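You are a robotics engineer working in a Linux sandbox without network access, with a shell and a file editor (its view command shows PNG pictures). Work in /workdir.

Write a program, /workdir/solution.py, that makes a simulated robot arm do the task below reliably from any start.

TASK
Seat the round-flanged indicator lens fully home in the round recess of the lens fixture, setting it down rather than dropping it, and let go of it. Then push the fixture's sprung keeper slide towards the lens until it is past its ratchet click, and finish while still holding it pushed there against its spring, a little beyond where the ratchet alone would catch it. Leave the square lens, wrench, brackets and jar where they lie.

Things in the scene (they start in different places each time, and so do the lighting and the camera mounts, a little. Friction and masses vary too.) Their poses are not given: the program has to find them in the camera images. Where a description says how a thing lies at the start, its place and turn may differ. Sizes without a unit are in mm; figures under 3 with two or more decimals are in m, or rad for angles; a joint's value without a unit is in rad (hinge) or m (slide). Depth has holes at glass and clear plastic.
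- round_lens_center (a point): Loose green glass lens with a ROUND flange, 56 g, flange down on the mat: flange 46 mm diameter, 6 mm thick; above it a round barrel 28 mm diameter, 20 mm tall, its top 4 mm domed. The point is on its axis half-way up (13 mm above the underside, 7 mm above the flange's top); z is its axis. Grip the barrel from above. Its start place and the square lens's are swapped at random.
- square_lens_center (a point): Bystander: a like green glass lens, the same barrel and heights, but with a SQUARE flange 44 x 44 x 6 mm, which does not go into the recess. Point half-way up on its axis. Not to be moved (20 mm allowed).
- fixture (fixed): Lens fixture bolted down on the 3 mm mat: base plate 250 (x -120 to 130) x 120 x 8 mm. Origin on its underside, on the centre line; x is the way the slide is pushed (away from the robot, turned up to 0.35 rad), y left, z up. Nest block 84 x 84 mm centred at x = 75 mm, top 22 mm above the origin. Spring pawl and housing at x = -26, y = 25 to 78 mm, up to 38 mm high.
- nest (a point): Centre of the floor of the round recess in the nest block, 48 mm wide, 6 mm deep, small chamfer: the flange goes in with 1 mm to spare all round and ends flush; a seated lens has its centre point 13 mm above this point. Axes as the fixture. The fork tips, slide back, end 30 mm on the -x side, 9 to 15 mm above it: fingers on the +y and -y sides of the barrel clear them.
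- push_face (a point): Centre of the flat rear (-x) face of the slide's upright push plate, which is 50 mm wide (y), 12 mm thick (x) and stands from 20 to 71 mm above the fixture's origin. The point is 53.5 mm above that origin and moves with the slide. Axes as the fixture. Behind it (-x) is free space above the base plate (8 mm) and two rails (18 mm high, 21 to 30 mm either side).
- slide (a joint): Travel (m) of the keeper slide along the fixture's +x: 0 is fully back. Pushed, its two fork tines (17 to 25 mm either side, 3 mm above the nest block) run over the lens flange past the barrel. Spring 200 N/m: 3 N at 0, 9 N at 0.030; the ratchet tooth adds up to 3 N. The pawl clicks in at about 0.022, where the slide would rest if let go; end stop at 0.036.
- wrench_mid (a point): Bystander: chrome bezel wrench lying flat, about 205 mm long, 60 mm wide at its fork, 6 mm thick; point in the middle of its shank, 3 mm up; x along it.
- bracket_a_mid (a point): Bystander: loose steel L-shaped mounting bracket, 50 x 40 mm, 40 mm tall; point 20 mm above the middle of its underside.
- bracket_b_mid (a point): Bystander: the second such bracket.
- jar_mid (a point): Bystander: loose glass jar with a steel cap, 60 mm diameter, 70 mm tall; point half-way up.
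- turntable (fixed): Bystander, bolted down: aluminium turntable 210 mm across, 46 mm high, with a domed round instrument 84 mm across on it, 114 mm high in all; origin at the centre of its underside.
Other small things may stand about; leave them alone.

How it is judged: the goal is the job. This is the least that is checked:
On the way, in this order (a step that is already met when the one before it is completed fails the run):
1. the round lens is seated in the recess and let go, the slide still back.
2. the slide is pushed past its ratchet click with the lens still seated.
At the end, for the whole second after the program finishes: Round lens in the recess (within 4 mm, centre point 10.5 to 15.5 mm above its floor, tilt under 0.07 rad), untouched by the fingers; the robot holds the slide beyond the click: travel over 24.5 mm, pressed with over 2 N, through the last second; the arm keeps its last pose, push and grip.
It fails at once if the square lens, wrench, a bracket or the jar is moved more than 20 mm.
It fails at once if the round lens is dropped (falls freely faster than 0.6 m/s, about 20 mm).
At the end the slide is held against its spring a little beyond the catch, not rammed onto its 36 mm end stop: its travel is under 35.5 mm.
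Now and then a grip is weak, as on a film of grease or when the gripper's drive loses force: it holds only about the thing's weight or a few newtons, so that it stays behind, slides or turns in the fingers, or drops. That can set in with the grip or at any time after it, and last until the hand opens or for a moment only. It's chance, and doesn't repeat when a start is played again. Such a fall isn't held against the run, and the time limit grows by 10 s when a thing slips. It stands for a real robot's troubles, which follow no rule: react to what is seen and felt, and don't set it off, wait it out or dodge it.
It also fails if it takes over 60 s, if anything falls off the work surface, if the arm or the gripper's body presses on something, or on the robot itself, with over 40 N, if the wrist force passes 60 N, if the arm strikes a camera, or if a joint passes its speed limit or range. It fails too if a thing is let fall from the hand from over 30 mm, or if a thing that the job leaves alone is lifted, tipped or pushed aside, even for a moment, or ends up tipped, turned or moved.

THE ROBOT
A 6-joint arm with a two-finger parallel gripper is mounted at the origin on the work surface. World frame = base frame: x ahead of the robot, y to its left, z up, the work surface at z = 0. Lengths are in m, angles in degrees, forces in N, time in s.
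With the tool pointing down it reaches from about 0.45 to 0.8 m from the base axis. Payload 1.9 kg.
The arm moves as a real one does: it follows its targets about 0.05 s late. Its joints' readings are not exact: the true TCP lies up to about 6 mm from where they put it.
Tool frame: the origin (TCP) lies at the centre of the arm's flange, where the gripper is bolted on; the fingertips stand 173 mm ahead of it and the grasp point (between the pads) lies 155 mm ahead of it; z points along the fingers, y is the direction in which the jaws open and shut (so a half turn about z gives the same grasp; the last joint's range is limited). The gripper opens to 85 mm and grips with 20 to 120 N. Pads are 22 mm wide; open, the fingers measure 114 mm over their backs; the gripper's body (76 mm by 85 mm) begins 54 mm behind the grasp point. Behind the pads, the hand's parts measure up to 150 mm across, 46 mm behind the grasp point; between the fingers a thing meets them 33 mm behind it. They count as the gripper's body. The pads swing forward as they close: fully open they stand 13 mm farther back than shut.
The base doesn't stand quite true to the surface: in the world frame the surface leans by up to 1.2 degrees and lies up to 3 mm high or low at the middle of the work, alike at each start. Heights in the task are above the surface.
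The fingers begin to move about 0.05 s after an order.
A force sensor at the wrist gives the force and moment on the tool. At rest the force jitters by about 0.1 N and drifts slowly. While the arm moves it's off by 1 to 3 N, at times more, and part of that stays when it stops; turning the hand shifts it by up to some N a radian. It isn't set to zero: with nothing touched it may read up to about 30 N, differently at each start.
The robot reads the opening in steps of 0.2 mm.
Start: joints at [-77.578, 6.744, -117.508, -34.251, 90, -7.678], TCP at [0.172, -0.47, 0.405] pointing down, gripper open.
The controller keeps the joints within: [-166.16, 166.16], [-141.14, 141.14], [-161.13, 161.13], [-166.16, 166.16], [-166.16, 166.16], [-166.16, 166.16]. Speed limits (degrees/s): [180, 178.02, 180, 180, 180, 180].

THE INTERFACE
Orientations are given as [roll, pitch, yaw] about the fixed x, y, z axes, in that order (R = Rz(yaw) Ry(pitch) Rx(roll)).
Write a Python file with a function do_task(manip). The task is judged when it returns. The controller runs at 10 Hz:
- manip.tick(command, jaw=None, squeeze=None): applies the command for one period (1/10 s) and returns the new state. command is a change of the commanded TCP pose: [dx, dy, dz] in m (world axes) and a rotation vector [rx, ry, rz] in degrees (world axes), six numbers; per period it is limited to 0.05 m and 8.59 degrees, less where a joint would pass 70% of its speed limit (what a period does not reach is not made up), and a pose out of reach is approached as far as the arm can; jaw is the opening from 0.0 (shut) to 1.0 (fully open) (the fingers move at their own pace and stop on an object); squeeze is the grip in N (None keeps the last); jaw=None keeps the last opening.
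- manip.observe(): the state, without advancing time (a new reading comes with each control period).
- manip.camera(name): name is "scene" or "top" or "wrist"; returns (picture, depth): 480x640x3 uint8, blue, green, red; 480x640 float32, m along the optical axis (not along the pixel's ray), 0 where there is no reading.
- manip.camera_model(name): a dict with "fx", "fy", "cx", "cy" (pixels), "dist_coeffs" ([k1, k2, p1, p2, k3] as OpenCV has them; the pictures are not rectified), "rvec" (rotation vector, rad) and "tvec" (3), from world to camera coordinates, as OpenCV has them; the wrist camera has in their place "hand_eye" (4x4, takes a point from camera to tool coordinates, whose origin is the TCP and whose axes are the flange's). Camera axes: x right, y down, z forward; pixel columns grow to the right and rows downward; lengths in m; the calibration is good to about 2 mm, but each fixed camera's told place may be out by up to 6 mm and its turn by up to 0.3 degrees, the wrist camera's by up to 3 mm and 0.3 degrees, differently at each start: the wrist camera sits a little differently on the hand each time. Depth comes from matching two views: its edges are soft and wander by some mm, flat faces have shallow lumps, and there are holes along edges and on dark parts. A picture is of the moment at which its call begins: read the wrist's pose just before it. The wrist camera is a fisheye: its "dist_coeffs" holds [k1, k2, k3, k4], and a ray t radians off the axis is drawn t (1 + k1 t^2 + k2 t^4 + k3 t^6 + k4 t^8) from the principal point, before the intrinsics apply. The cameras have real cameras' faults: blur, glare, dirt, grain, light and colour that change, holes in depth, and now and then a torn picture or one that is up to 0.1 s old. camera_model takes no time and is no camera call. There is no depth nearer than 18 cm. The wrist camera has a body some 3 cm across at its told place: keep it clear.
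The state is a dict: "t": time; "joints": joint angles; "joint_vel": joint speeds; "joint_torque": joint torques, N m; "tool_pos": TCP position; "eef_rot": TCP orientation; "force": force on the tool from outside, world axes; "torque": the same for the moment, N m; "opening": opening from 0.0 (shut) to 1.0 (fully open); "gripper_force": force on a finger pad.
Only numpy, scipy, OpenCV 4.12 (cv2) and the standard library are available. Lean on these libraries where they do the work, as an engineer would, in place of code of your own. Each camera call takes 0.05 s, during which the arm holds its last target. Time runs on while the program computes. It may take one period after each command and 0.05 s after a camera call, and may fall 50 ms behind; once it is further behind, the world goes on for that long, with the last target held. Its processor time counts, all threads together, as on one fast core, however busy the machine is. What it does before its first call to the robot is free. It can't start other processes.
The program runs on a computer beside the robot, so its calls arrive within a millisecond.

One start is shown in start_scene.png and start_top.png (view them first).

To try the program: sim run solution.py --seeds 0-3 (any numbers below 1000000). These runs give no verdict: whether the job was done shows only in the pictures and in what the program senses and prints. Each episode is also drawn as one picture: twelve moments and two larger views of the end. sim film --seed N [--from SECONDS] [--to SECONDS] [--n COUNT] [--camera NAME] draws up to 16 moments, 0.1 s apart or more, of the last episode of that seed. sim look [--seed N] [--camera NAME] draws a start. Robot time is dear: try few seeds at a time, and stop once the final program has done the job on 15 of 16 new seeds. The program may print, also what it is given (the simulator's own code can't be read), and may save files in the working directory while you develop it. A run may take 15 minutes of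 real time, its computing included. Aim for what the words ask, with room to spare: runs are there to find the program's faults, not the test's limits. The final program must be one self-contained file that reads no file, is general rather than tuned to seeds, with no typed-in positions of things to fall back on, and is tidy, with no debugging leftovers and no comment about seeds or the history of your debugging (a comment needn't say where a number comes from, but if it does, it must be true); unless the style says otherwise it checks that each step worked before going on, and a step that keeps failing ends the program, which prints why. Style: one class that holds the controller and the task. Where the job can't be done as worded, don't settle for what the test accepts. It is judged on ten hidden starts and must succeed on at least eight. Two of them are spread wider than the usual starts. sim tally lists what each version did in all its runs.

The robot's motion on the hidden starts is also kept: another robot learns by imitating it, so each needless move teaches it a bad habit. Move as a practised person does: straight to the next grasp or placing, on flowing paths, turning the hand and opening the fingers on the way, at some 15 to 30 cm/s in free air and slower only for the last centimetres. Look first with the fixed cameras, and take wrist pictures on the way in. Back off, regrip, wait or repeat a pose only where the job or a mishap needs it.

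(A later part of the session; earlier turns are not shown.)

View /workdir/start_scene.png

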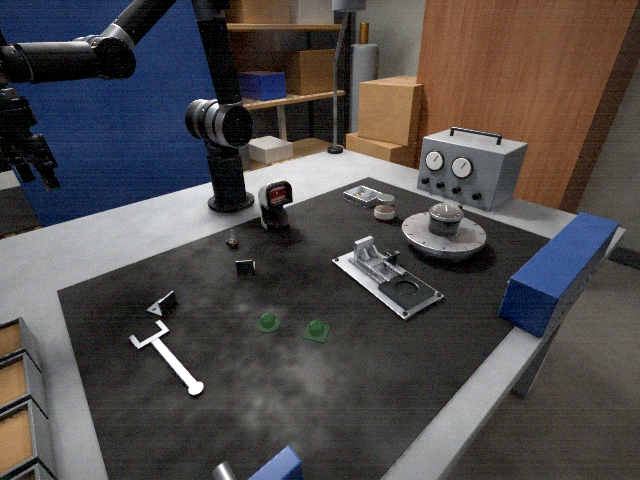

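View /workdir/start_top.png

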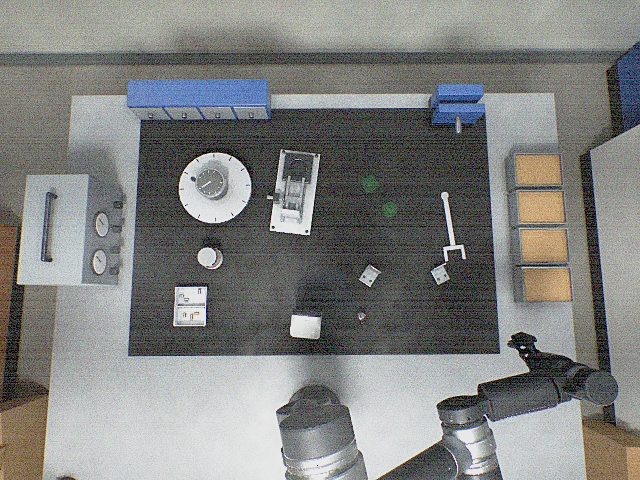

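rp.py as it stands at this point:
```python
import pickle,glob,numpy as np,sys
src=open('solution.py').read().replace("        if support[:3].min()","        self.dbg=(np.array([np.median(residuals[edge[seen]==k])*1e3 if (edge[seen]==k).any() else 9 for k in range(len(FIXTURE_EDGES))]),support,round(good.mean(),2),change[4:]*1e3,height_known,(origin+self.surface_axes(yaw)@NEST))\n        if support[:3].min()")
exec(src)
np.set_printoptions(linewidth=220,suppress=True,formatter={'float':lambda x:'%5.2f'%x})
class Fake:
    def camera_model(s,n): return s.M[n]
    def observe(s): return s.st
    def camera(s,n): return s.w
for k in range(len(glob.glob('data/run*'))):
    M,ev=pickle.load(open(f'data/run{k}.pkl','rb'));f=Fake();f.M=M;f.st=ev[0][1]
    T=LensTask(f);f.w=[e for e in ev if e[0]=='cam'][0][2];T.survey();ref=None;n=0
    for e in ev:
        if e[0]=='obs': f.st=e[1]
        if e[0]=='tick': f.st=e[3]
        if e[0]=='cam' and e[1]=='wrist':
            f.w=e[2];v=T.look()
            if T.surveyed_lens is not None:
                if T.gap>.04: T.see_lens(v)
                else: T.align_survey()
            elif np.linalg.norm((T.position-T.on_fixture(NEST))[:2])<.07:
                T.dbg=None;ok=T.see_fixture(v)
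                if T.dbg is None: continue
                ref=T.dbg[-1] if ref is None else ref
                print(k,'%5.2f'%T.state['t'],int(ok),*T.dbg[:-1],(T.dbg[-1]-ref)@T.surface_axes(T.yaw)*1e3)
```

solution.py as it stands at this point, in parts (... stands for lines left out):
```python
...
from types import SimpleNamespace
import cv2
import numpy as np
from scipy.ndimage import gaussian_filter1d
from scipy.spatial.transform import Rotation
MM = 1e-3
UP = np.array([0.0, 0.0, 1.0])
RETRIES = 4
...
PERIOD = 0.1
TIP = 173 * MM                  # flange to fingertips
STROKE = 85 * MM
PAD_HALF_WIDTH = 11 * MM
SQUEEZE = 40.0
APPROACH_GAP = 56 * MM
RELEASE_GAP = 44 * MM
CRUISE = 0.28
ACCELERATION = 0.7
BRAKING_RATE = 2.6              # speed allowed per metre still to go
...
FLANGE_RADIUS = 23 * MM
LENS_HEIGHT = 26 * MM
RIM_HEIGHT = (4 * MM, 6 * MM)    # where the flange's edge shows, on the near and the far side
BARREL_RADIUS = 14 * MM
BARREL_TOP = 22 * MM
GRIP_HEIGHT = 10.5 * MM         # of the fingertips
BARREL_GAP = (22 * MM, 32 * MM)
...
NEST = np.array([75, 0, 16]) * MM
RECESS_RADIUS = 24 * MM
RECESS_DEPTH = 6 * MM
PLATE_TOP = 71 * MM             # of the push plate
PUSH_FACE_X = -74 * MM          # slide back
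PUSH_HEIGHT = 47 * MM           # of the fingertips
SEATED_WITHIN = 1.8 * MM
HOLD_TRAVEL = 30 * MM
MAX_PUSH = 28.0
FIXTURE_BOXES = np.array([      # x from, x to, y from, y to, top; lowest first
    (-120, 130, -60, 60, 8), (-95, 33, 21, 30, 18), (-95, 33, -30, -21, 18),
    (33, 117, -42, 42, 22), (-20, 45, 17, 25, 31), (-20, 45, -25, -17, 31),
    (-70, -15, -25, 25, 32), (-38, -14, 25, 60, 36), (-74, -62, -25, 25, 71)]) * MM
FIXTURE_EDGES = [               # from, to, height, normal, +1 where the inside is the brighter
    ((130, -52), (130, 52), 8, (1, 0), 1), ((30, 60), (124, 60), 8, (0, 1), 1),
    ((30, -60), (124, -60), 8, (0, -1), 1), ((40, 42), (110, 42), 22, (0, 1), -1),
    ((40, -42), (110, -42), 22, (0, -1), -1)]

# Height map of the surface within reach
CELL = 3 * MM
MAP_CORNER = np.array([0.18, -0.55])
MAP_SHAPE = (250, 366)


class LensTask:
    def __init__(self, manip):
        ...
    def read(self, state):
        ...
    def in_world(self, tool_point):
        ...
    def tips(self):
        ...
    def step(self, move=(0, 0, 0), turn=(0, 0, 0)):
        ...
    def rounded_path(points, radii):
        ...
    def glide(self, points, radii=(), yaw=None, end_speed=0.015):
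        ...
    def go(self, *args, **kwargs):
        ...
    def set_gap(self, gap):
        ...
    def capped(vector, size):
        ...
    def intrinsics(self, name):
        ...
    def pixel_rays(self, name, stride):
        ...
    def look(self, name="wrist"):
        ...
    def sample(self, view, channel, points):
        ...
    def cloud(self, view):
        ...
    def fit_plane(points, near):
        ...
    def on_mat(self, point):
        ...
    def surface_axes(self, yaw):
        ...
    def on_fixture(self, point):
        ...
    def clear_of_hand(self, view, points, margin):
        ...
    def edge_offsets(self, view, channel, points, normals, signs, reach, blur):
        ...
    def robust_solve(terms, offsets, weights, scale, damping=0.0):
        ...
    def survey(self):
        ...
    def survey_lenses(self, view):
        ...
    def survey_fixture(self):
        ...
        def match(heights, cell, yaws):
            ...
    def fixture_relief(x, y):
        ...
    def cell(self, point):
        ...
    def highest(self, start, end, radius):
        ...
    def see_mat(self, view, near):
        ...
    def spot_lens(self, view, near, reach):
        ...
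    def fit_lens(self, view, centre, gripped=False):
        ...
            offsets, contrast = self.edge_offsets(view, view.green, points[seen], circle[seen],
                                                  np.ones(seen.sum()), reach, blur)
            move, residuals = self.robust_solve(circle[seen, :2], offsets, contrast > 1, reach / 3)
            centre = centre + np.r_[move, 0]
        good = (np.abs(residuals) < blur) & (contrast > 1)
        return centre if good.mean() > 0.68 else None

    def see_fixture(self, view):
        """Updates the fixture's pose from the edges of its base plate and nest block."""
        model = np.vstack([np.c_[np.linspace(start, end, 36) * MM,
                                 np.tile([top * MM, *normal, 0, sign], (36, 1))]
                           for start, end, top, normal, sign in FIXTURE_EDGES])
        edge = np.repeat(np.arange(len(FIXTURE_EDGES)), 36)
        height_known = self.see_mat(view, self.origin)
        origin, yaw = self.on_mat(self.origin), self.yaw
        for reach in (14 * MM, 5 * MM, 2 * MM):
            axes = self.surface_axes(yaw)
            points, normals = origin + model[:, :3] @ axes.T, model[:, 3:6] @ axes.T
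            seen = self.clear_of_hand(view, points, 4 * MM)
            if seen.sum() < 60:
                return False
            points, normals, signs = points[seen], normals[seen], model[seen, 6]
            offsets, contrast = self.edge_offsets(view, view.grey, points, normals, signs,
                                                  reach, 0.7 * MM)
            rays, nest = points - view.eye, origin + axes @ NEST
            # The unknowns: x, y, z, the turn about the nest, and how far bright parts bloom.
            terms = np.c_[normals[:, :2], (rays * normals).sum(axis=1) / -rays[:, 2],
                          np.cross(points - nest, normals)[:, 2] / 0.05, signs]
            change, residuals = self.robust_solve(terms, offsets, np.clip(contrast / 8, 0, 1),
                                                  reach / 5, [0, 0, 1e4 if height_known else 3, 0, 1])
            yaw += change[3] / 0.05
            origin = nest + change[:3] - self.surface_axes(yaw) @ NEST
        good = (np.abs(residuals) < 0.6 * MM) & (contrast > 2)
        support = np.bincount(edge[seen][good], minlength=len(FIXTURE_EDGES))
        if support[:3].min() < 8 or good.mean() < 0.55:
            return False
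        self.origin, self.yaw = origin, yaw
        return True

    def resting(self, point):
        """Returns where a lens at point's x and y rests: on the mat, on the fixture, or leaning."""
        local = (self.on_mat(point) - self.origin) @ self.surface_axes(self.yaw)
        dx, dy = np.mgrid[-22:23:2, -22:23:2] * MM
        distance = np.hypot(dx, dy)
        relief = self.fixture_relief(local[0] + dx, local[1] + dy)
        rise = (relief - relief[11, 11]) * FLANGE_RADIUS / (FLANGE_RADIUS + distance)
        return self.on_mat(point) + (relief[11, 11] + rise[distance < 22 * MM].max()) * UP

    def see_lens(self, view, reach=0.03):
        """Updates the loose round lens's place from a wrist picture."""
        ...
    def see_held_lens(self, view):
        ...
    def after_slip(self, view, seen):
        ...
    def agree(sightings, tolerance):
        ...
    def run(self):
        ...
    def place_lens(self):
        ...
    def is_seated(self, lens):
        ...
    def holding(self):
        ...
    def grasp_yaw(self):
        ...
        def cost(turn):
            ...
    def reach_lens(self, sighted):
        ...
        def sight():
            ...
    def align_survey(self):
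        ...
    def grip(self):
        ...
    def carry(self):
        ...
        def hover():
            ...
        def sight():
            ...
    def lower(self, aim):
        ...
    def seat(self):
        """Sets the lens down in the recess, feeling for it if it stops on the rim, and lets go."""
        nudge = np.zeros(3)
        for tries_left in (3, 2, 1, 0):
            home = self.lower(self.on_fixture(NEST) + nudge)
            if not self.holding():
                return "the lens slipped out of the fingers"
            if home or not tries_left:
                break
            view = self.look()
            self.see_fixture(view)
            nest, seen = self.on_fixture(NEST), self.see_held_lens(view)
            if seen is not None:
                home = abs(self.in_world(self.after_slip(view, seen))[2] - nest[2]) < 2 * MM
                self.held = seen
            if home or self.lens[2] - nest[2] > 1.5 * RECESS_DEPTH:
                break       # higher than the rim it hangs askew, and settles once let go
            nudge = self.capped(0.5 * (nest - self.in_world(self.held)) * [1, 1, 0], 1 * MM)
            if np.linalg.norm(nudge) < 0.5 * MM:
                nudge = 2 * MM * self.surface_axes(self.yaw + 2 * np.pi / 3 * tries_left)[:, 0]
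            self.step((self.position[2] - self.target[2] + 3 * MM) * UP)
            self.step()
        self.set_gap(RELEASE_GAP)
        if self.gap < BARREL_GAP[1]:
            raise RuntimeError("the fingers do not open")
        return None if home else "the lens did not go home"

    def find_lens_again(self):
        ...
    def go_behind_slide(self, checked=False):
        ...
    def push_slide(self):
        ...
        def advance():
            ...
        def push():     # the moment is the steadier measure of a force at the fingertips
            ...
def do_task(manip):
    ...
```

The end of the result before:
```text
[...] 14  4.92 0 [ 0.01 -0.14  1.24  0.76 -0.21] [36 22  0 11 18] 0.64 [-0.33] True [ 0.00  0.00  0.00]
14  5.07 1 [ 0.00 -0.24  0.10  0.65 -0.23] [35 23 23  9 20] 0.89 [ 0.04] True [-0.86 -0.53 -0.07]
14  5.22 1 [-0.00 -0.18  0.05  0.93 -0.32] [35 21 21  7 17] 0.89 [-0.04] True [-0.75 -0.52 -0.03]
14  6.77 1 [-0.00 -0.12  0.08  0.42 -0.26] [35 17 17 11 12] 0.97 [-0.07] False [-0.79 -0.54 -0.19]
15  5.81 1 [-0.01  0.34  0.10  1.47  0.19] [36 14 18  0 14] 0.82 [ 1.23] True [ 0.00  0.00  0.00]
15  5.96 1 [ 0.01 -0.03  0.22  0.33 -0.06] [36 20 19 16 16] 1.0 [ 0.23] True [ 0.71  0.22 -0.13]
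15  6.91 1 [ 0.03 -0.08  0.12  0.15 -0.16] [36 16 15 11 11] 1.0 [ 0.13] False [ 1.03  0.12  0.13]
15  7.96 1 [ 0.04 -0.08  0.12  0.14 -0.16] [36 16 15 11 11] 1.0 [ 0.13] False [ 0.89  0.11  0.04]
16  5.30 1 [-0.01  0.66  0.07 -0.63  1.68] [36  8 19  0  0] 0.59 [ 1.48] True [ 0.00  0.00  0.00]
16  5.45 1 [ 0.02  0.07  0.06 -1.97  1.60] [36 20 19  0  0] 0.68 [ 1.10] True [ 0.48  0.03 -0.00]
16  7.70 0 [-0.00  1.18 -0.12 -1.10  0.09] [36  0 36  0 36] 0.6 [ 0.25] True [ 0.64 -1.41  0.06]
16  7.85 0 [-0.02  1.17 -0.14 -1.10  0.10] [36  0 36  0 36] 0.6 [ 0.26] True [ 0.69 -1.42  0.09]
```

```bash
cd /workdir; python3 - <<'E'
s=open('solution.py').read()
def rep(a,b):
    global s
    assert a in s,a
    s=s.replace(a,b)
a=s.index("    def see_fixture");b=s.index("    def resting")
s=s[:a]+'''    def see_fixture(self, view):
        """Updates the fixture's pose from the edges of its base plate and nest block.

        The bright plate blooms over its neighbours, differently on its two sides. That moves a
        side's plate edge outwards and its block edge inwards, so it is solved for with the pose.
        """
        model = np.vstack([np.c_[np.linspace(start, end, 36) * MM,
                                 np.tile([top * MM, *normal, 0, sign, *bloom], (36, 1))]
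                           for start, end, top, normal, sign, bloom in FIXTURE_EDGES])
        edge = np.repeat(np.arange(len(FIXTURE_EDGES)), 36)
        self.see_mat(view, self.origin)
        origin, yaw, bloom = self.on_mat(self.origin), self.yaw, np.zeros(2)
        for reach, scale in np.array([(14, 3), (5, 1.5), (4, 0.8), (4, 0.6)]) * MM:
            axes = self.surface_axes(yaw)
            points, normals = origin + model[:, :3] @ axes.T, model[:, 3:6] @ axes.T
            seen = self.clear_of_hand(view, points, 4 * MM)
            if seen.sum() < 60:
                return False
            points, normals, signs = points[seen], normals[seen], model[seen, 6]
            offsets, contrast = self.edge_offsets(view, view.grey, points, normals, signs,
                                                  reach, 0.7 * MM)
            nest = origin + axes @ NEST
            terms = np.c_[normals[:, :2], np.cross(points - nest, normals)[:, 2],
                          signs[:, None] * model[seen, 7:]]
            # A bloom below zero would only be a shadow beside the block.
            damping = np.r_[0, 0, 0, np.where(bloom < 0, 1e3, 0.5)]
            change, residuals = self.robust_solve(terms, offsets, np.clip(contrast / 8, 0, 1),
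                                                  scale, damping)
            yaw, bloom = yaw + change[2], change[3:]
            origin = nest + np.r_[change[:2], 0] - self.surface_axes(yaw) @ NEST
        good = (np.abs(residuals) < 0.9 * MM) & (contrast > 2)
        support = np.bincount(edge[seen][good], minlength=len(FIXTURE_EDGES))
        if support[:3].min() < 6 or good.mean() < 0.55:
            return False
        self.origin, self.yaw = origin, yaw
        return True

'''+s[b:]
a=s.index("FIXTURE_EDGES = [");b=s.index("# Height map")
s=s[:a]+'''# From, to, height (all mm), normal, +1 if brighter inside, share of the left and right bloom
FIXTURE_EDGES = [
    ((130, -52), (130, 52), 8, (1, 0), 1, (0.25, 0.25)),
    ((30, 60), (124, 60), 8, (0, 1), 1, (1, 0)),
    ((30, -60), (124, -60), 8, (0, -1), 1, (0, 1)),
    ((40, 42), (110, 42), 22, (0, 1), -1, (1, 0)),
    ((40, -42), (110, -42), 22, (0, -1), -1, (0, 1))]

'''+s[b:]
a=s.index("            nudge = self.capped(0.5");b=s.index("            self.step((self.position[2] - self.target[2] + 3")
s=s[:a]+'''            if tries_left == 4:
                nudge = self.capped((nest - self.in_world(self.held)) * [1, 1, 0], 1.5 * MM)
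            else:
                nudge = 2 * MM * self.surface_axes(self.yaw + 2 * np.pi / 3 * tries_left)[:, 0]
'''+s[b:]
rep("in (3, 2, 1, 0):","in (4, 3, 2, 1, 0):")
open('solution.py','w').write(s)
r=open('rp.py').read().replace("change[4:]*1e3,height_known,","change[3:]*1e3,")
open('rp.py','w').write(r)
E
python3 rp.py
```

```text
0  5.30 1 [-0.01  0.35  0.03 -0.13  5.69] [36 20 24 18  0] 0.75 [ 2.50  1.56] [ 0.00  0.00  0.00]
0  5.65 1 [ 0.00 -0.07 -0.06 -0.15  4.00] [36 22 21 19  7] 0.91 [ 0.86 -0.00] [ 0.45  0.27 -0.13]
0  5.80 1 [-0.00 -0.22 -0.15 -0.15 -0.08] [36 20 20 17 15] 0.99 [ 0.77 -0.00] [ 0.58  0.34 -0.06]
0  7.15 1 [-0.01 -0.20 -0.21 -0.31  0.01] [36 17 16 12 11] 1.0 [ 0.85 -0.00] [ 0.53  0.28 -0.06]
2  5.52 1 [-0.04  0.21  0.12  0.00  5.04] [36 18 20 17  0] 0.83 [ 0.99  1.05] [ 0.00  0.00  0.00]
2  5.77 1 [-0.02  0.01  0.03  0.00  4.17] [36 21 20 17  0] 0.85 [ 0.16  0.15] [ 0.12 -0.28 -0.02]
2 17.02 1 [-0.04  0.01 -0.02  0.04  4.01] [36 18 18 14  0] 0.86 [ 0.16  0.01] [ 0.32 -0.35 -0.02]
3  5.12 1 [-0.01  0.11 -0.01 -0.03  3.13] [36 21 20 18  0] 0.86 [ 1.67  0.71] [ 0.00  0.00  0.00]
3  5.37 1 [-0.02  0.04 -0.02 -0.01  0.54] [36 21 20 18 14] 0.97 [ 0.96 -0.00] [ 0.18 -0.10  0.07]
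3 18.32 1 [-0.03  0.02 -0.15 -0.04  0.18] [36 18 17 14 13] 1.0 [ 0.22 -0.00] [ 0.20 -0.15  0.08]
3 18.97 1 [ 0.02 -0.03 -0.21 -0.08  0.24] [36 17 15 12 10] 0.99 [ 0.76 -0.00] [ 0.35  0.05  0.07]
3 19.72 1 [-0.01  0.00 -0.16 -0.06  0.26] [36 17 15 12 10] 0.99 [ 0.88 -0.00] [ 0.42  0.08  0.07]
3 21.07 1 [-0.02  0.04 -0.14 -0.02  0.22] [36 17 16 12 11] 1.0 [ 0.89 -0.00] [ 0.39  0.06  0.08]
4  4.62 1 [-0.02  0.10  0.48  0.08  0.01] [36 19 14 15 16] 0.94 [ 0.95  1.42] [ 0.00  0.00  0.00]
4  4.87 1 [-0.04 -0.00  0.09  0.02  0.02] [36 19 20 16 17] 1.0 [ 0.15  0.99] [ 0.14 -0.14 -0.03]
4  6.22 1 [ 0.01  0.01  0.01 -0.00  0.02] [36 15 17 11 12] 1.0 [ 0.11  0.51] [ 0.38 -0.26 -0.03]
5  5.02 1 [-0.00  0.21  0.02 -0.57  0.24] [36 22 23 14 12] 0.88 [ 2.80  0.92] [ 0.00  0.00  0.00]
5  5.27 1 [ 0.01 -0.05 -0.02 -0.35 -0.15] [36 19 20 16 17] 1.0 [ 1.65  0.24] [ 0.17  0.21  0.02]
5  5.42 1 [ 0.03 -0.13 -0.11 -0.46 -0.14] [36 19 19 15 15] 1.0 [ 1.50  0.17] [ 0.19  0.32  0.07]
5  6.67 1 [ 0.03 -0.08 -0.07 -0.66 -0.10] [36 16 16 10 12] 0.99 [ 1.18  0.09] [ 0.29  0.37  0.07]
6  4.92 1 [ 0.03  0.08  0.11  0.05  0.01] [36 22 24 20 18] 0.94 [ 0.75  1.51] [ 0.00  0.00  0.00]
6  5.17 1 [-0.00 -0.07 -0.07 -0.18 -0.12] [36 21 21 18 18] 1.0 [ 0.07  0.61] [ 0.21  0.13  0.04]
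6  6.53 1 [-0.02 -0.09 -0.08 -0.17 -0.21] [36 16 16 11 11] 1.0 [ 0.08  0.16] [ 0.19  0.06  0.05]
7  4.88 1 [-0.02  0.69  0.11  0.03  3.54] [36 19 25 24  0] 0.78 [ 1.61  1.42] [ 0.00  0.00  0.00]
7  5.12 1 [-0.02  0.10  0.16  0.13  2.71] [36 23 23 20  0] 0.84 [ 0.39  0.00] [ 0.05  0.23  0.01]
7  5.28 1 [ 0.00 -0.07 -0.19 -0.07  3.03] [36 22 21 19  0] 0.84 [ 0.29 -0.00] [ 0.24  0.45  0.06]
7  6.53 1 [-0.03 -0.08 -0.20 -0.12  2.34] [36 16 16 12  0] 0.88 [ 0.22 -0.00] [ 0.19  0.58  0.07]
8  5.04 1 [ 0.02  0.13  0.11  2.66  0.70] [36 17 17  0  4] 0.77 [ 3.80  1.15] [ 0.00  0.00  0.00]
8  5.29 1 [ 0.03  0.11  0.13  3.13  0.03] [36 21 21  0 18] 0.84 [ 2.37  1.14] [ 0.24  0.64 -0.14]
8  5.44 1 [ 0.03  0.06  0.09 -0.47 -0.02] [36 21 21  0 18] 0.84 [ 1.39  0.44] [ 0.32  1.23 -1.49]
8  5.59 1 [ 0.04  0.05  0.03  0.78  0.02] [36 20 20  0 16] 0.85 [ 1.37  0.44] [ 0.10  0.78 -0.14]
8  5.74 1 [ 0.05 -0.00  0.01 -0.96 -0.01] [36 19 19  3 15] 0.88 [ 1.01  0.16] [-0.08  0.80 -0.11]
8  6.99 1 [-0.00  0.07  0.03  2.95  0.02] [36 16 16  1 11] 0.89 [ 1.26  0.48] [ 0.24  0.77 -0.12]
9  4.73 1 [-0.00  0.24  0.40  1.16  0.80] [36 24 23  7 15] 0.82 [ 1.54 -0.46] [ 0.00  0.00  0.00]
10 10.28 1 [ 0.00 -0.06 -0.09 -0.08 -0.08] [36 36 36 36 36] 1.0 [ 0.05  0.25] [ 0.00  0.00  0.00]
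10 10.43 1 [ 0.01 -0.05 -0.07 -0.05 -0.06] [36 36 36 36 36] 1.0 [ 0.06  0.27] [-0.01  0.01 -0.00]
11  8.63 1 [-0.01  0.64 -0.05 -0.12  0.17] [36 12 22 19 11] 0.85 [ 2.10 -0.00] [ 0.00  0.00  0.00]
11  8.78 1 [-0.01 -1.00 -0.08 -0.33 -0.13] [36 10 21 18 19] 0.9 [ 1.44  0.11] [-0.03  0.87  0.01]
11  9.93 1 [-0.03 -0.23 -0.09 -0.42 -0.19] [36 23 36 36 24] 0.86 [ 1.28 -0.00] [-0.25  0.27  0.18]
11 10.08 1 [-0.03 -0.30 -0.12 -0.50 -0.12] [36 23 36 36 30] 0.89 [ 1.22  0.07] [-0.22  0.36  0.13]
12 11.38 1 [-0.03  0.07  0.09  2.01  1.20] [36 15 14  0  0] 0.78 [ 1.49  1.24] [ 0.00  0.00  0.00]
12 11.82 1 [-0.00  0.29  0.76  0.32  0.16] [36 20 13 17 17] 0.94 [ 1.23  1.75] [-0.13 -0.01  1.81]
12 12.07 1 [ 0.01  0.13  0.23  0.14  0.12] [36 20 20 17 17] 1.0 [ 0.36  1.02] [ 0.16 -0.31  1.81]
12 13.43 1 [ 0.02  0.08  0.10  0.08  0.06] [36 16 16 12 12] 1.0 [ 0.25  0.86] [ 0.38 -0.36  1.82]
13  5.89 1 [-0.04 -0.23 -0.18 -0.52  3.65] [36 23 36 28  9] 0.73 [ 1.44 -0.00] [ 0.00  0.00  0.00]
13  6.04 1 [-0.02 -0.34 -0.28 -0.41  3.96] [36 22 34 32  7] 0.73 [ 1.42 -0.00] [ 0.08  0.01 -0.11]
13  6.19 1 [-0.03 -0.36 -0.18 -0.45  3.91] [36 23 36 31  1] 0.71 [ 1.34 -0.00] [ 0.09  0.01 -0.11]
13  8.49 1 [ 0.01  0.70  0.02 -0.05  4.13] [36 12 23 19  1] 0.75 [ 2.58  0.63] [-0.11 -0.24 -0.24]
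13  8.64 1 [-0.00 -0.52 -0.09 -0.21 -0.18] [36 13 23 21 19] 0.91 [ 1.74  0.05] [ 0.16  0.75 -0.26]
13  8.79 1 [-0.03 -0.80 -0.11 -0.28 -0.13] [36 12 22 19 19] 0.92 [ 1.21  0.04] [ 0.14  0.81 -0.23]
13  9.14 1 [ 0.01 -1.21 -0.15 -0.30 -0.18] [36  8 19 16 16] 0.9 [ 1.44 -0.00] [ 0.15  0.79 -0.23]
13  9.99 1 [-0.02 -1.25 -0.13 -0.24 -0.16] [36  8 19 16 16] 0.9 [ 1.14  0.02] [ 0.06  0.72 -0.25]
13 10.54 1 [-0.01 -1.16 -0.13 -0.27 -0.21] [36  9 20 16 16] 0.9 [ 1.33  0.01] [ 0.12  0.78 -0.27]
13 12.29 1 [ 0.00 -0.15 -0.04 -0.16 -0.03] [36 23 36 36 34] 0.92 [ 0.91  0.04] [-0.06  0.49 -0.06]
13 12.44 1 [-0.03 -0.18 -0.03 -0.16 -0.03] [36 24 36 36 34] 0.92 [ 0.89  0.04] [-0.04  0.50 -0.11]
14  4.92 1 [ 0.02  0.02  0.00  1.62 -0.04] [36 23 22  3 20] 0.77 [-0.00  0.39] [ 0.00  0.00  0.00]
14  5.07 1 [-0.03 -0.25 -0.03  0.76 -0.03] [36 23 22 11 20] 0.92 [-0.00  0.20] [-0.44  0.04 -0.03]
14  5.22 1 [-0.00 -0.28 -0.08  0.88 -0.07] [36 21 21  9 17] 0.92 [-0.01  0.15] [-0.41  0.07 -0.03]
14  6.77 1 [-0.00 -0.31 -0.06  0.33 -0.06] [36 17 16 13 12] 1.0 [-0.00  0.09] [-0.44  0.03 -0.03]
15  5.81 1 [-0.01  0.18  0.21  1.42  0.23] [36 19 18  4 14] 0.89 [ 1.26  1.23] [ 0.00  0.00  0.00]
15  5.96 1 [ 0.01  0.10  0.11  0.12  0.10] [36 20 19 16 16] 1.0 [ 0.07  0.38] [ 0.22  0.12 -0.11]
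15  6.91 1 [ 0.04  0.08  0.08  0.10  0.09] [36 16 16 11 11] 1.0 [ 0.05  0.29] [ 0.43  0.03 -0.11]
15  7.96 1 [ 0.05  0.05  0.06  0.05  0.05] [36 16 15 11 11] 1.0 [ 0.03  0.27] [ 0.31  0.00 -0.11]
16  5.30 1 [-0.05  0.30  0.16  0.05  0.15] [36 20 20 17 15] 0.99 [ 2.70  0.65] [ 0.00  0.00  0.00]
16  5.45 0 [ 0.01 -3.07 -0.01 -2.05  0.01] [36  0 20  0 17] 0.66 [ 0.23  0.33] [ 0.80 -0.01 -0.00]
16  7.70 1 [-0.02  0.03  0.03 -0.01  0.04] [36 36 36 36 32] 0.98 [ 1.35  0.14] [-0.12 -0.57  0.08]
16  7.85 1 [-0.02  0.02  0.03 -0.01  0.01] [36 36 36 36 32] 0.98 [ 1.36  0.14] [-0.08 -0.57  0.10]
```

```bash
cd /workdir; python3 - <<'E'
s=open('solution.py').read()
a="if support[:3].min() < 6 or good.mean() < 0.55:"
assert a in s
s=s.replace(a,"if support[0] < 8 or np.sum(support[1:] >= 8) < 2 or good.mean() < 0.55:")
open('solution.py','w').write(s)
E
awk 'length>100{print FILENAME": "FNR": "length}' solution.py; cat solution.py
```

```text
solution.py: 505: 101
solution.py: 699: 101
"""Seat the round lens in the fixture's recess, then push and hold the keeper slide.

The top camera finds the lenses and the fixture roughly. The wrist camera refines both on the
way in; it also measures the lens in the hand, so that its own mounting error cancels. The wrist
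force tells when the lens is down and where the slide is met. Units: m, rad, N, s.
"""
from types import SimpleNamespace

import cv2
import numpy as np
from scipy.ndimage import gaussian_filter1d
from scipy.spatial.transform import Rotation

MM = 1e-3
UP = np.array([0.0, 0.0, 1.0])

RETRIES = 4

# Robot
PERIOD = 0.1
TIP = 173 * MM                  # flange to fingertips
STROKE = 85 * MM
PAD_HALF_WIDTH = 11 * MM
SQUEEZE = 40.0
APPROACH_GAP = 56 * MM
RELEASE_GAP = 44 * MM
CRUISE = 0.28
ACCELERATION = 0.7
BRAKING_RATE = 2.6              # speed allowed per metre still to go

# Lens: heights above its underside
FLANGE_RADIUS = 23 * MM
LENS_HEIGHT = 26 * MM
RIM_HEIGHT = (4 * MM, 6 * MM)    # where the flange's edge shows, on the near and the far side
BARREL_RADIUS = 14 * MM
BARREL_TOP = 22 * MM
GRIP_HEIGHT = 10.5 * MM         # of the fingertips
BARREL_GAP = (22 * MM, 32 * MM)

# Fixture, in its own frame
NEST = np.array([75, 0, 16]) * MM
RECESS_RADIUS = 24 * MM
RECESS_DEPTH = 6 * MM
PLATE_TOP = 71 * MM             # of the push plate
PUSH_FACE_X = -74 * MM          # slide back
PUSH_HEIGHT = 47 * MM           # of the fingertips
SEATED_WITHIN = 1.8 * MM
HOLD_TRAVEL = 30 * MM
MAX_PUSH = 28.0
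FIXTURE_BOXES = np.array([      # x from, x to, y from, y to, top; lowest first
    (-120, 130, -60, 60, 8), (-95, 33, 21, 30, 18), (-95, 33, -30, -21, 18),
    (33, 117, -42, 42, 22), (-20, 45, 17, 25, 31), (-20, 45, -25, -17, 31),
    (-70, -15, -25, 25, 32), (-38, -14, 25, 60, 36), (-74, -62, -25, 25, 71)]) * MM
# From, to, height (all mm), normal, +1 if brighter inside, share of the left and right bloom
FIXTURE_EDGES = [
    ((130, -52), (130, 52), 8, (1, 0), 1, (0.25, 0.25)),
    ((30, 60), (124, 60), 8, (0, 1), 1, (1, 0)),
    ((30, -60), (124, -60), 8, (0, -1), 1, (0, 1)),
    ((40, 42), (110, 42), 22, (0, 1), -1, (1, 0)),
    ((40, -42), (110, -42), 22, (0, -1), -1, (0, 1))]

# Height map of the surface within reach
CELL = 3 * MM
MAP_CORNER = np.array([0.18, -0.55])
MAP_SHAPE = (250, 366)


class LensTask:
    def __init__(self, manip):
        self.manip = manip
        self.models = {name: manip.camera_model(name) for name in ("top", "wrist")}
        self.rays = {"top": self.pixel_rays("top", 1), "wrist": self.pixel_rays("wrist", 6)}
        self.read(manip.observe())
        self.target = self.position.copy()      # commanded flange position
        self.target_rotation = Rotation.from_matrix(self.rotation)
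        self.last_move = np.zeros(3)
        self.jaw = STROKE                       # commanded gap between the pads
        self.shift = np.zeros(3)                # correction to the path being followed
        self.heights = None                     # height map
        self.map_corner = MAP_CORNER
        self.mat = None                         # a point of the mat
        self.normal = UP                        # of the mat
        self.lens = None                        # centre of the round lens's underside
        self.surveyed_lens = None               # the same as the top camera saw it
        self.square = None                      # the same for the square lens
        self.held = None                        # self.lens in the tool frame, while gripped
        self.origin = None                      # of the fixture
        self.yaw = None                         # of the fixture

    # ------------------------------------------------------------------ motion

    def read(self, state):
        self.state = state
        self.position = np.array(state["tool_pos"])
        self.rotation = Rotation.from_euler("xyz", state["eef_rot"], degrees=True).as_matrix()
        self.force = np.array(state["force"])
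        self.gap = state["opening"] * STROKE

    def in_world(self, tool_point):
        return self.position + self.rotation @ tool_point

    def tips(self):
        """Returns the commanded position of the fingertips."""
        return self.target - TIP * UP

    def step(self, move=(0, 0, 0), turn=(0, 0, 0)):
        """Runs one control period."""
        self.last_move = np.array(move, float)
        self.target = self.target + move
        self.target_rotation = Rotation.from_rotvec(turn) * self.target_rotation
        self.read(self.manip.tick(np.r_[move, np.degrees(turn)], self.jaw / STROKE, SQUEEZE))

    @staticmethod
    def rounded_path(points, radii):
        """Returns a polyline with rounded corners, sampled each millimetre, and its arc length."""
        path = [points[0]]
        u = np.linspace(0, 1, 60)[:, None]
        for corner, after, radius in zip(points[1:-1], points[2:], radii):
            ends = []
            for other, share, cut in ((path[-1], 1.0, radius[0]), (after, 0.9, radius[1])):
                leg = other - corner
                ends.append(corner + leg * min(share, cut / (np.linalg.norm(leg) + 1e-9)))
            path.extend((1 - u) ** 2 * ends[0] + 2 * u * (1 - u) * corner + u ** 2 * ends[1])
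        path = np.array(path + [points[-1]])
        arc = np.r_[0, np.cumsum(np.linalg.norm(np.diff(path, axis=0), axis=1))]
        even = np.linspace(0, arc[-1], int(arc[-1] / MM) + 3)
        return np.column_stack([np.interp(even, arc, axis) for axis in path.T]), even

    def glide(self, points, radii=(), yaw=None, end_speed=0.015):
        """Moves the fingertips past points, yielding the distance left after each period.

        radii holds, for each corner, how far before and after it the path bends. The caller may
        change self.shift on the way: the rest of the path moves over by it, smoothly.
        """
        path, arc = self.rounded_path([self.tips(), *points], radii)
        length, spacing = arc[-1], arc[1] + 1e-9
        bend = np.gradient(np.gradient(path, spacing, axis=0), spacing, axis=0)
        bend = gaussian_filter1d(np.linalg.norm(bend, axis=1), 6)
        limit = np.minimum(CRUISE, np.sqrt(ACCELERATION / (bend + 1e-6)))
        limit = np.minimum(limit, end_speed + BRAKING_RATE * (length - arc))
        turn = np.zeros(3)
        if yaw is not None:
            goal = Rotation.from_euler("xyz", [np.pi, 0, yaw])
            turn = (goal * self.target_rotation.inv()).as_rotvec()
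        turn_length = max(length - 0.1, 0.6 * length) + 1e-9
        limit = np.minimum(limit, 1.0 * turn_length / (np.linalg.norm(turn) + 1e-9))
        self.shift = np.zeros(3)
        shifted, done, turned, speed = np.zeros(3), 0.0, 0.0, 0.0
        while done < length:
            ahead = arc >= done
            speed = min(speed + ACCELERATION * PERIOD,
                        np.sqrt(limit[ahead] ** 2 + ACCELERATION * (arc[ahead] - done)).min())
            done += speed * PERIOD
            done = length if length - done < 0.5 * speed * PERIOD else done
            shifted += self.capped(0.6 * (self.shift - shifted), 6 * MM)
            point = np.array([np.interp(done, arc, axis) for axis in path.T])
            share = 0.5 - 0.5 * np.cos(np.pi * min(1.0, done / turn_length))
            self.step(point + shifted - self.tips(), turn * (share - turned))
            turned = share
            yield length - done

    def go(self, *args, **kwargs):
        for _ in self.glide(*args, **kwargs):
            pass

    def set_gap(self, gap):
        """Opens or shuts the fingers and waits until they are there or have met something."""
        self.jaw = gap
        for count in range(12):
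            before = self.gap
            self.step()
            gripping = gap < self.gap and self.state["gripper_force"] > 0.6 * SQUEEZE
            stalled = count > 0 and abs(self.gap - before) < 0.5 * MM
            if gripping or stalled or abs(self.gap - gap) < 3 * MM:
                return

    @staticmethod
    def capped(vector, size):
        return vector * min(1.0, size / (np.linalg.norm(vector) + 1e-12))

    # ------------------------------------------------------------------ cameras

    def intrinsics(self, name):
        m = self.models[name]
        matrix = np.array([[m["fx"], 0, m["cx"]], [0, m["fy"], m["cy"]], [0, 0, 1.0]])
        return matrix, np.asarray(m["dist_coeffs"], float)

    def pixel_rays(self, name, stride):
        """Returns the rays, at unit depth, of every stride-th pixel."""
        pixels = np.mgrid[0:640:stride, 0:480:stride].T.astype(float)
        model = cv2.fisheye if name == "wrist" else cv2
        flat = model.undistortPoints(pixels.reshape(-1, 1, 2), *self.intrinsics(name))
        return np.dstack([flat.reshape(pixels.shape), np.ones(pixels.shape[:2])])

    def look(self, name="wrist"):
        """Takes a picture and returns it with the camera's pose."""
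        model = self.models[name]
        if name == "wrist":
            self.read(self.manip.observe())
            hand_eye = np.asarray(model["hand_eye"])
            axes, eye = self.rotation @ hand_eye[:3, :3], self.in_world(hand_eye[:3, 3])
        else:
            axes = cv2.Rodrigues(np.asarray(model["rvec"], float))[0].T
            eye = -axes @ np.ravel(model["tvec"])
        picture, depth = self.manip.camera(name)
        blue, green, red = cv2.split(picture.astype(np.float32))
        return SimpleNamespace(name=name, axes=axes, eye=eye, depth=depth,
                               grey=(blue + green + red) / 3, green=green - (blue + red) / 2)

    def sample(self, view, channel, points):
        """Returns a wrist picture's values at a grid of world points."""
        local = ((points - view.eye) @ view.axes).reshape(-1, 1, 3)
        pixels = cv2.fisheye.projectPoints(local, np.zeros(3), np.zeros(3),
                                           *self.intrinsics("wrist"))[0]
        pixels = pixels.reshape(*points.shape[:2], 2).astype(np.float32)
        return cv2.remap(channel, pixels, None, cv2.INTER_CUBIC)

    def cloud(self, view):
        """Returns the depth picture as world points, and which of them are readings."""
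        rays = self.rays[view.name]
        stride = view.depth.shape[0] // rays.shape[0]
        depth = view.depth[::stride, ::stride]
        return view.eye + (rays * depth[..., None]) @ view.axes.T, depth > 0

    @staticmethod
    def fit_plane(points, near):
        """Returns the dominant level plane's point at near's x and y, and its normal."""
        terms = np.c_[points[:, :2] - near[:2], np.ones(len(points))]
        plane = np.array([0, 0, np.percentile(points[:, 2], 35)])
        for band in (8 * MM, 4 * MM, 3 * MM, 2.5 * MM):
            inside = np.abs(terms @ plane - points[:, 2]) < band
            plane = np.linalg.lstsq(terms[inside], points[inside, 2], rcond=None)[0]
        normal = np.r_[-plane[:2], 1.0]
        return np.r_[near[:2], plane[2]], normal / np.linalg.norm(normal)

    def on_mat(self, point):
        return np.r_[point[:2], self.mat[2] - (point[:2] - self.mat[:2]) @ self.normal[:2]]

    def surface_axes(self, yaw):
        """Returns the axes of a thing that lies on the mat, turned by yaw."""
        lean = Rotation.from_rotvec(np.cross(UP, self.normal))
        return (lean * Rotation.from_rotvec(yaw * UP)).as_matrix()

    def on_fixture(self, point):
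        return self.origin + self.surface_axes(self.yaw) @ point

    def clear_of_hand(self, view, points, margin):
        """Tells which points the wrist camera sees in front of the fingers."""
        eye = (view.eye - self.position) @ self.rotation
        rays = (points - view.eye) @ self.rotation
        return eye[0] + rays[:, 0] * (TIP - eye[2]) / rays[:, 2] > PAD_HALF_WIDTH + margin

    def edge_offsets(self, view, channel, points, normals, signs, reach, blur):
        """Returns how far along its normal each point's edge lies, and the edge's contrast."""
        spacing = max(0.25 * MM, reach / 24)
        along = np.arange(-reach - 3 * MM, reach + 3 * MM, spacing)
        profiles = self.sample(view, channel, points[:, None] + normals[:, None] * along[:, None])
        slope = -signs[:, None] * gaussian_filter1d(profiles, blur / spacing, order=1)
        slope *= MM / spacing
        peak = np.argmax(np.where(np.abs(along) <= reach, slope, -np.inf), axis=1)
        left, top, right = (slope[np.arange(len(points)), peak + k] for k in (-1, 0, 1))
        between = np.clip(0.5 * (right - left) / np.maximum(2 * top - left - right, 1e-6), -1, 1)
        return along[peak] + between * spacing, top

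    @staticmethod
    def robust_solve(terms, offsets, weights, scale, damping=0.0):
        """Solves terms @ x = offsets, ignoring outliers; returns x and the residuals."""
        residuals = np.zeros(len(offsets))
        for width in scale * np.array([8, 4, 2, 1, 1, 1]):
            weighted = terms.T * weights / (1 + (residuals / width) ** 2) ** 2
            normal = weighted @ terms + np.diag(np.zeros(terms.shape[1]) + damping + 1e-9)
            solution = np.linalg.solve(normal, weighted @ offsets)
            residuals = offsets - terms @ solution
        return solution, residuals

    # ------------------------------------------------------------------ finding things

    def survey(self):
        """Finds the mat, the fixture and both lenses with the top camera."""
        for _ in range(4):
            view = self.look("top")
            points, valid = self.cloud(view)
            cells = np.rint((points[..., :2] - MAP_CORNER) / CELL).astype(int)
            mapped = ((cells >= 0) & (cells < MAP_SHAPE)).all(axis=2) & valid
            low = points[mapped & (np.abs(points[..., 2]) < 0.025)][::12]
            self.mat, self.normal = self.fit_plane(low, low.mean(axis=0))
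            index = np.ravel_multi_index(cells[mapped].T, MAP_SHAPE)
            total, count = (
                cv2.GaussianBlur(np.bincount(index, values, np.prod(MAP_SHAPE))
                                 .reshape(MAP_SHAPE).astype(np.float32), (0, 0), 0.7)
                for values in ((points[mapped] - self.mat) @ self.normal, None))
            self.heights = total / (count + 1e-3)
            if self.survey_lenses(view) and self.survey_fixture():
                return
        raise RuntimeError("the top camera does not show the fixture and the two lenses")

    def survey_lenses(self, view):
        """Glass leaves a hole in depth: of the green, lens-sized holes, one is rounder."""
        green = view.green - np.median(view.green[::8, ::8])
        holes = (view.depth == 0) & (cv2.GaussianBlur(green, (0, 0), 3) > 2)
        holes = cv2.medianBlur(holes.astype(np.uint8), 3)
        _, labels, stats, _ = cv2.connectedComponentsWithStats(holes, connectivity=4)
        found = []
        for label in np.flatnonzero((stats[:, 4] > 100) & (stats[:, 4] < 600)):
            inside = labels == label
            rays = self.rays["top"][inside] @ view.axes.T
< truncated lines 309-441 >
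...           change, residuals = self.robust_solve(terms, offsets, np.clip(contrast / 8, 0, 1),
                                                  scale, damping)
            yaw, bloom = yaw + change[2], change[3:]
            origin = nest + np.r_[change[:2], 0] - self.surface_axes(yaw) @ NEST
        good = (np.abs(residuals) < 0.9 * MM) & (contrast > 2)
        support = np.bincount(edge[seen][good], minlength=len(FIXTURE_EDGES))
        if support[0] < 8 or np.sum(support[1:] >= 8) < 2 or good.mean() < 0.55:
            return False
        self.origin, self.yaw = origin, yaw
        return True

    def resting(self, point):
        """Returns where a lens at point's x and y rests: on the mat, on the fixture, or leaning."""
        local = (self.on_mat(point) - self.origin) @ self.surface_axes(self.yaw)
        dx, dy = np.mgrid[-22:23:2, -22:23:2] * MM
        distance = np.hypot(dx, dy)
        relief = self.fixture_relief(local[0] + dx, local[1] + dy)
        rise = (relief - relief[11, 11]) * FLANGE_RADIUS / (FLANGE_RADIUS + distance)
        return self.on_mat(point) + (relief[11, 11] + rise[distance < 22 * MM].max()) * UP

    def see_lens(self, view, reach=0.03):
        """Updates the loose round lens's place from a wrist picture."""
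        if not self.see_mat(view, self.lens):
            return False
        spot = self.spot_lens(view, self.resting(self.lens), reach)
        if spot is None:
            return False
        centre = self.fit_lens(view, self.resting(spot))
        if centre is None and self.resting(spot)[2] > self.on_mat(spot)[2] + MM:
            centre = spot       # leaning on the fixture, its outline is no level circle
        if centre is not None:
            self.lens = self.resting(centre)
        return centre is not None

    def see_held_lens(self, view):
        """Returns the gripped lens in the tool frame, taking its distance as known, or None."""
        centre = self.fit_lens(view, self.in_world(self.held), gripped=True)
        return None if centre is None else (centre - self.position) @ self.rotation

    def after_slip(self, view, seen):
        """Returns self.held, moved down the fingers as far as the lens's sighting shows it slid."""
        if seen is None or seen[0] - self.held[0] < 0.7 * MM:
            return self.held
        eye = (view.eye - self.position) @ self.rotation
        ray = seen - eye
        return np.r_[self.held[:2], eye[2] + ray[2] * (self.held[0] - eye[0]) / ray[0]]

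    @staticmethod
    def agree(sightings, tolerance):
        """Tells whether the last two sightings match, as they do not after a stale picture."""
        return len(sightings) > 1 and np.linalg.norm(sightings[-1] - sightings[-2]) < tolerance

    # ------------------------------------------------------------------ the task

    def run(self):
        """Does the job. The steps up to the push return a mishap in words, or None."""
        self.survey()
        mishap = self.reach_lens(sighted=False) or self.place_lens() or self.go_behind_slide()
        for _ in range(RETRIES):
            if not mishap:
                break
            print(f"{self.state['t']:.1f} s: {mishap}; looking for the lens again")
            self.find_lens_again()
            if self.is_seated(self.lens):
                mishap = self.go_behind_slide(checked=True)
            else:
                mishap = self.reach_lens(sighted=True) or self.place_lens() or self.go_behind_slide()
        if mishap:
            raise RuntimeError(f"{mishap}, after {RETRIES + 1} tries")
        self.push_slide()

    def place_lens(self):
        return self.grip() or self.carry() or self.seat()

    def is_seated(self, lens):
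        return np.linalg.norm((lens - self.on_fixture(NEST))[:2]) < SEATED_WITHIN

    def holding(self):
        return BARREL_GAP[0] < self.gap < BARREL_GAP[1]

    def grasp_yaw(self):
        """Returns the yaw nearest the fixture's that leaves the fingers room beside the lens."""
        tips = self.lens[2] - self.on_mat(self.lens)[2] + GRIP_HEIGHT

        def cost(turn):
            across = np.array([-np.sin(self.yaw + turn), np.cos(self.yaw + turn), 0])
            tallest = max(self.highest(self.lens + 0.033 * side, self.lens + 0.040 * side, 0.013)
                          for side in (across, -across))
            return max(0.0, tallest - tips) + 2 * MM * abs(turn)

        return self.yaw + min(np.linspace(-np.pi / 2, np.pi / 2, 13), key=cost)

    def reach_lens(self, sighted):
        """Brings the open fingers down around the barrel, sighting it on the way if need be."""
        def sight():
            if self.see_lens(self.look()):
                sightings.append(self.lens)
                self.shift = self.lens - start
            return self.agree(sightings, 2.5 * MM)

        start, sightings, marks, rest = self.lens, [], [0.1, 0.07], None
        top = min(0.15, self.tips()[2] - start[2])
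        self.jaw = APPROACH_GAP
        for left in self.glide([start + top * UP, start + GRIP_HEIGHT * UP], [(0.3, 0.55 * top)],
                               self.grasp_yaw()):
            if not sighted and left < marks[0]:
                marks = marks[1:] or marks
                sighted = sight()
            if not sighted and left < 0.05:     # any lower, and the wrist camera has no depth
                sighted = any(sight() for _ in range(4))
                if not sighted:
                    return "the wrist camera has no steady sight of the round lens"
            if left < 0.03:
                rest = self.force if rest is None else rest
                if self.force[2] - rest[2] > 8:
                    self.step(3 * MM * UP)
                    break
        self.align_survey()
        return None

    def align_survey(self):
        """Moves what the top camera saw by as much as the wrist camera first corrected the lens."""
        if self.surveyed_lens is not None:
            error, self.surveyed_lens = self.lens - self.surveyed_lens, None
            self.origin, self.square = self.origin + error, self.square + error
            self.map_corner = self.map_corner + error[:2]

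    def grip(self):
        """Closes on the barrel and measures where the lens sits in the hand."""
        self.set_gap(0.0)
        if self.holding() and self.state["gripper_force"] < 0.25 * SQUEEZE:
            self.set_gap(RELEASE_GAP)       # the grip feels slack: take it anew
            self.set_gap(0.0)
        if not self.holding():
            return "the fingers did not close on the barrel"
        self.held = (self.lens - self.position) @ self.rotation * [1, 0, 1]
        for _ in range(3):
            seen = self.see_held_lens(self.look())
            if seen is not None:
                self.held = seen
                break
        return None

    def carry(self):
        """Carries the lens to just above the recess, sighting the fixture on the way down."""
        def hover():
            hand = Rotation.from_euler("xyz", [np.pi, 0, self.yaw])
            lens = self.on_fixture(NEST) + (RECESS_DEPTH + 5 * MM) * UP
            return lens - hand.apply(self.held - TIP * UP)

        def sight():
            view = self.look()
            self.held = self.after_slip(view, self.see_held_lens(view))
            if self.see_fixture(view):
                sightings.append(self.on_fixture(NEST))

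        start, end, sightings, marks = self.tips(), hover(), [], [0.028, 0.018]
        height = self.mat[2] + GRIP_HEIGHT + max(0.054, self.highest(start, end, 0.045) + 0.02)
        corners = [np.r_[start[:2], height], np.r_[end[:2], height], end]
        for left in self.glide(corners, [(0.03, 0.045), (0.04, 0.02)], self.yaw, end_speed=0.02):
            if not self.holding():
                return "the lens slipped out of the fingers"
            if self.state["gripper_force"] > 0.5:       # where it would land if it fell now
                self.lens = self.in_world(self.held) + 1.5 * self.last_move
            if left < marks[0] and not self.agree(sightings, 1.2 * MM):
                marks = marks[1:] or marks
                sight()
                self.shift = hover() - end
        for _ in range(5):
            if not self.agree(sightings, 1.2 * MM):
                self.step(self.capped(hover() - self.tips(), 5 * MM))
                sight()
        if not sightings:
            raise RuntimeError("the wrist camera does not show the fixture's edges")
        return None

    def lower(self, aim):
        """Lowers the held lens towards aim until it bears; tells whether it got down that far.

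        The steering is proportional only: summing the error would wind up on the joints' stiction.
        """
        rest, give = self.force, np.zeros(2)
        for _ in range(30):
            self.lens = self.in_world(self.held)
            error, felt = aim - self.lens, self.force - rest
            home = -error[2] < 0.5 * RECESS_DEPTH
            if felt[2] > (3.5 if home else 13.0) or error[2] > 6 * MM or not self.holding():
                break
            if np.linalg.norm(felt[:2]) > 2.0:
                give += self.capped(0.1 * MM * felt[:2], 0.5 * MM)
            commanded = self.target + self.target_rotation.apply(self.held)
            steer = (aim + 0.7 * error - commanded)[:2] + give
            free = felt[2] < 3.5 and np.linalg.norm(error[:2]) < 1.5 * MM and -error[2] > 2 * MM
            self.step(np.r_[self.capped(steer, 3 * MM), -2.0 * MM if free else -1.0 * MM])
        return home

    def seat(self):
        """Sets the lens down in the recess, feeling for it if it stops on the rim, and lets go."""
        nudge = np.zeros(3)
        for tries_left in (4, 3, 2, 1, 0):
            home = self.lower(self.on_fixture(NEST) + nudge)
            if not self.holding():
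                return "the lens slipped out of the fingers"
            if home or not tries_left:
                break
            view = self.look()
            self.see_fixture(view)
            nest, seen = self.on_fixture(NEST), self.see_held_lens(view)
            if seen is not None:
                home = abs(self.in_world(self.after_slip(view, seen))[2] - nest[2]) < 2 * MM
                self.held = seen
            if home or self.lens[2] - nest[2] > 1.5 * RECESS_DEPTH:
                break       # higher than the rim it hangs askew, and settles once let go
            if tries_left == 4:
                nudge = self.capped((nest - self.in_world(self.held)) * [1, 1, 0], 1.5 * MM)
            else:
                nudge = 2 * MM * self.surface_axes(self.yaw + 2 * np.pi / 3 * tries_left)[:, 0]
            self.step((self.position[2] - self.target[2] + 3 * MM) * UP)
            self.step()
        self.set_gap(RELEASE_GAP)
        if self.gap < BARREL_GAP[1]:
            raise RuntimeError("the fingers do not open")
        return None if home else "the lens did not go home"

    def find_lens_again(self):
        """Opens the hand, rises over where the lens was last and looks down for it."""
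        self.step(0.4 * self.last_move)
        self.jaw = APPROACH_GAP
        last = self.on_mat(self.lens)
        back = -self.surface_axes(self.yaw)[:, 0]
        near_nest = np.linalg.norm((last - self.on_fixture(NEST))[:2]) < 0.08
        for setback, clearance, reach in ((0.05 * near_nest, 0.065, 0.1), (0.07, 0.15, 0.25)):
            start, spot = self.tips(), last + setback * back
            spot[2] += max(clearance, self.highest(start, spot, 0.04) + 0.045)
            self.go([np.r_[start[:2], max(spot[2], start[2])], spot], [(0.015, 0.03)],
                    self.yaw, end_speed=0.05)
            sightings = []
            for _ in range(6):
                self.step()
                view = self.look()
                if near_nest:
                    self.see_fixture(view)
                if self.see_lens(view, reach):
                    sightings.append(self.lens)
                if self.agree(sightings, 1.5 * MM):
                    return
        raise RuntimeError("the round lens is not to be seen standing on its flange")

    def go_behind_slide(self, checked=False):
        """Lifts off the lens, checking its seat, and swings the shut fingers behind the slide."""
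        start, behind, over = self.tips(), PUSH_FACE_X - PAD_HALF_WIDTH, PLATE_TOP + 16 * MM
        points = [np.r_[start[:2], self.origin[2] + over],
                  self.on_fixture([behind - 20 * MM, 0, over]),
                  self.on_fixture([behind - 20 * MM, 0, PUSH_HEIGHT]),
                  self.on_fixture([behind - 9 * MM, 0, PUSH_HEIGHT])]
        radii = [(0.04, 0.06), (0.025, 0.02), (0.015, 0.01)]
        self.lens, astray = self.on_fixture(NEST), False
        for count, _ in enumerate(self.glide(points, radii, self.yaw, end_speed=0.025)):
            if not checked:
                view = self.look()
                lens = self.fit_lens(view, self.on_fixture(NEST)) if self.see_fixture(view) else None
                if lens is not None:
                    astray = not self.is_seated(lens)
                checked = count >= 2 or (lens is not None and not astray)
                if checked and astray:
                    return "the lens lies askew on the recess"
            elif self.position[2] - TIP > self.lens[2] + LENS_HEIGHT + 8 * MM:
                self.jaw = 0.0
        return None

    def push_slide(self):
        """Feels for the push plate, pushes it past the click and stays there."""
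        ahead, left, _ = self.surface_axes(self.yaw).T
        rest = np.array(self.state["torque"])

        def advance():
            return (self.in_world(TIP * UP) - self.origin) @ ahead + PAD_HALF_WIDTH - PUSH_FACE_X

        def push():     # the moment is the steadier measure of a force at the fingertips
            return (self.state["torque"] - rest) @ left / TIP

        met = None      # the advance at which the plate was met
        for _ in range(40):
            if push() < 1.8:
                met = None
            elif met is None:
                met = advance() - 1.0 * MM
            if push() > MAX_PUSH or abs(advance() if met is None else met) > 14 * MM:
                break
            to_go = np.inf if met is None else met + HOLD_TRAVEL - advance()
            if to_go < 1.5 * MM:
                break
            self.step((2.5 * MM if met is None else min(4 * MM, 0.45 * to_go)) * ahead)
        if met is None:
            raise RuntimeError("the push plate is not felt where it should be")
        self.step()
        travel = advance() - met
        report = f"slide travel {travel / MM:.1f} mm, pressed with {push():.1f} N"
        if abs(travel - HOLD_TRAVEL) > 4 * MM or not 4 < push() < MAX_PUSH:
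            raise RuntimeError(f"the slide is not held beyond its click: {report}")
        print(f"Done at {self.state['t']:.1f} s: lens seated, {report}")


def do_task(manip):
    try:
        LensTask(manip).run()
    except RuntimeError as reason:
        print(f"Stopped: {reason}")
```

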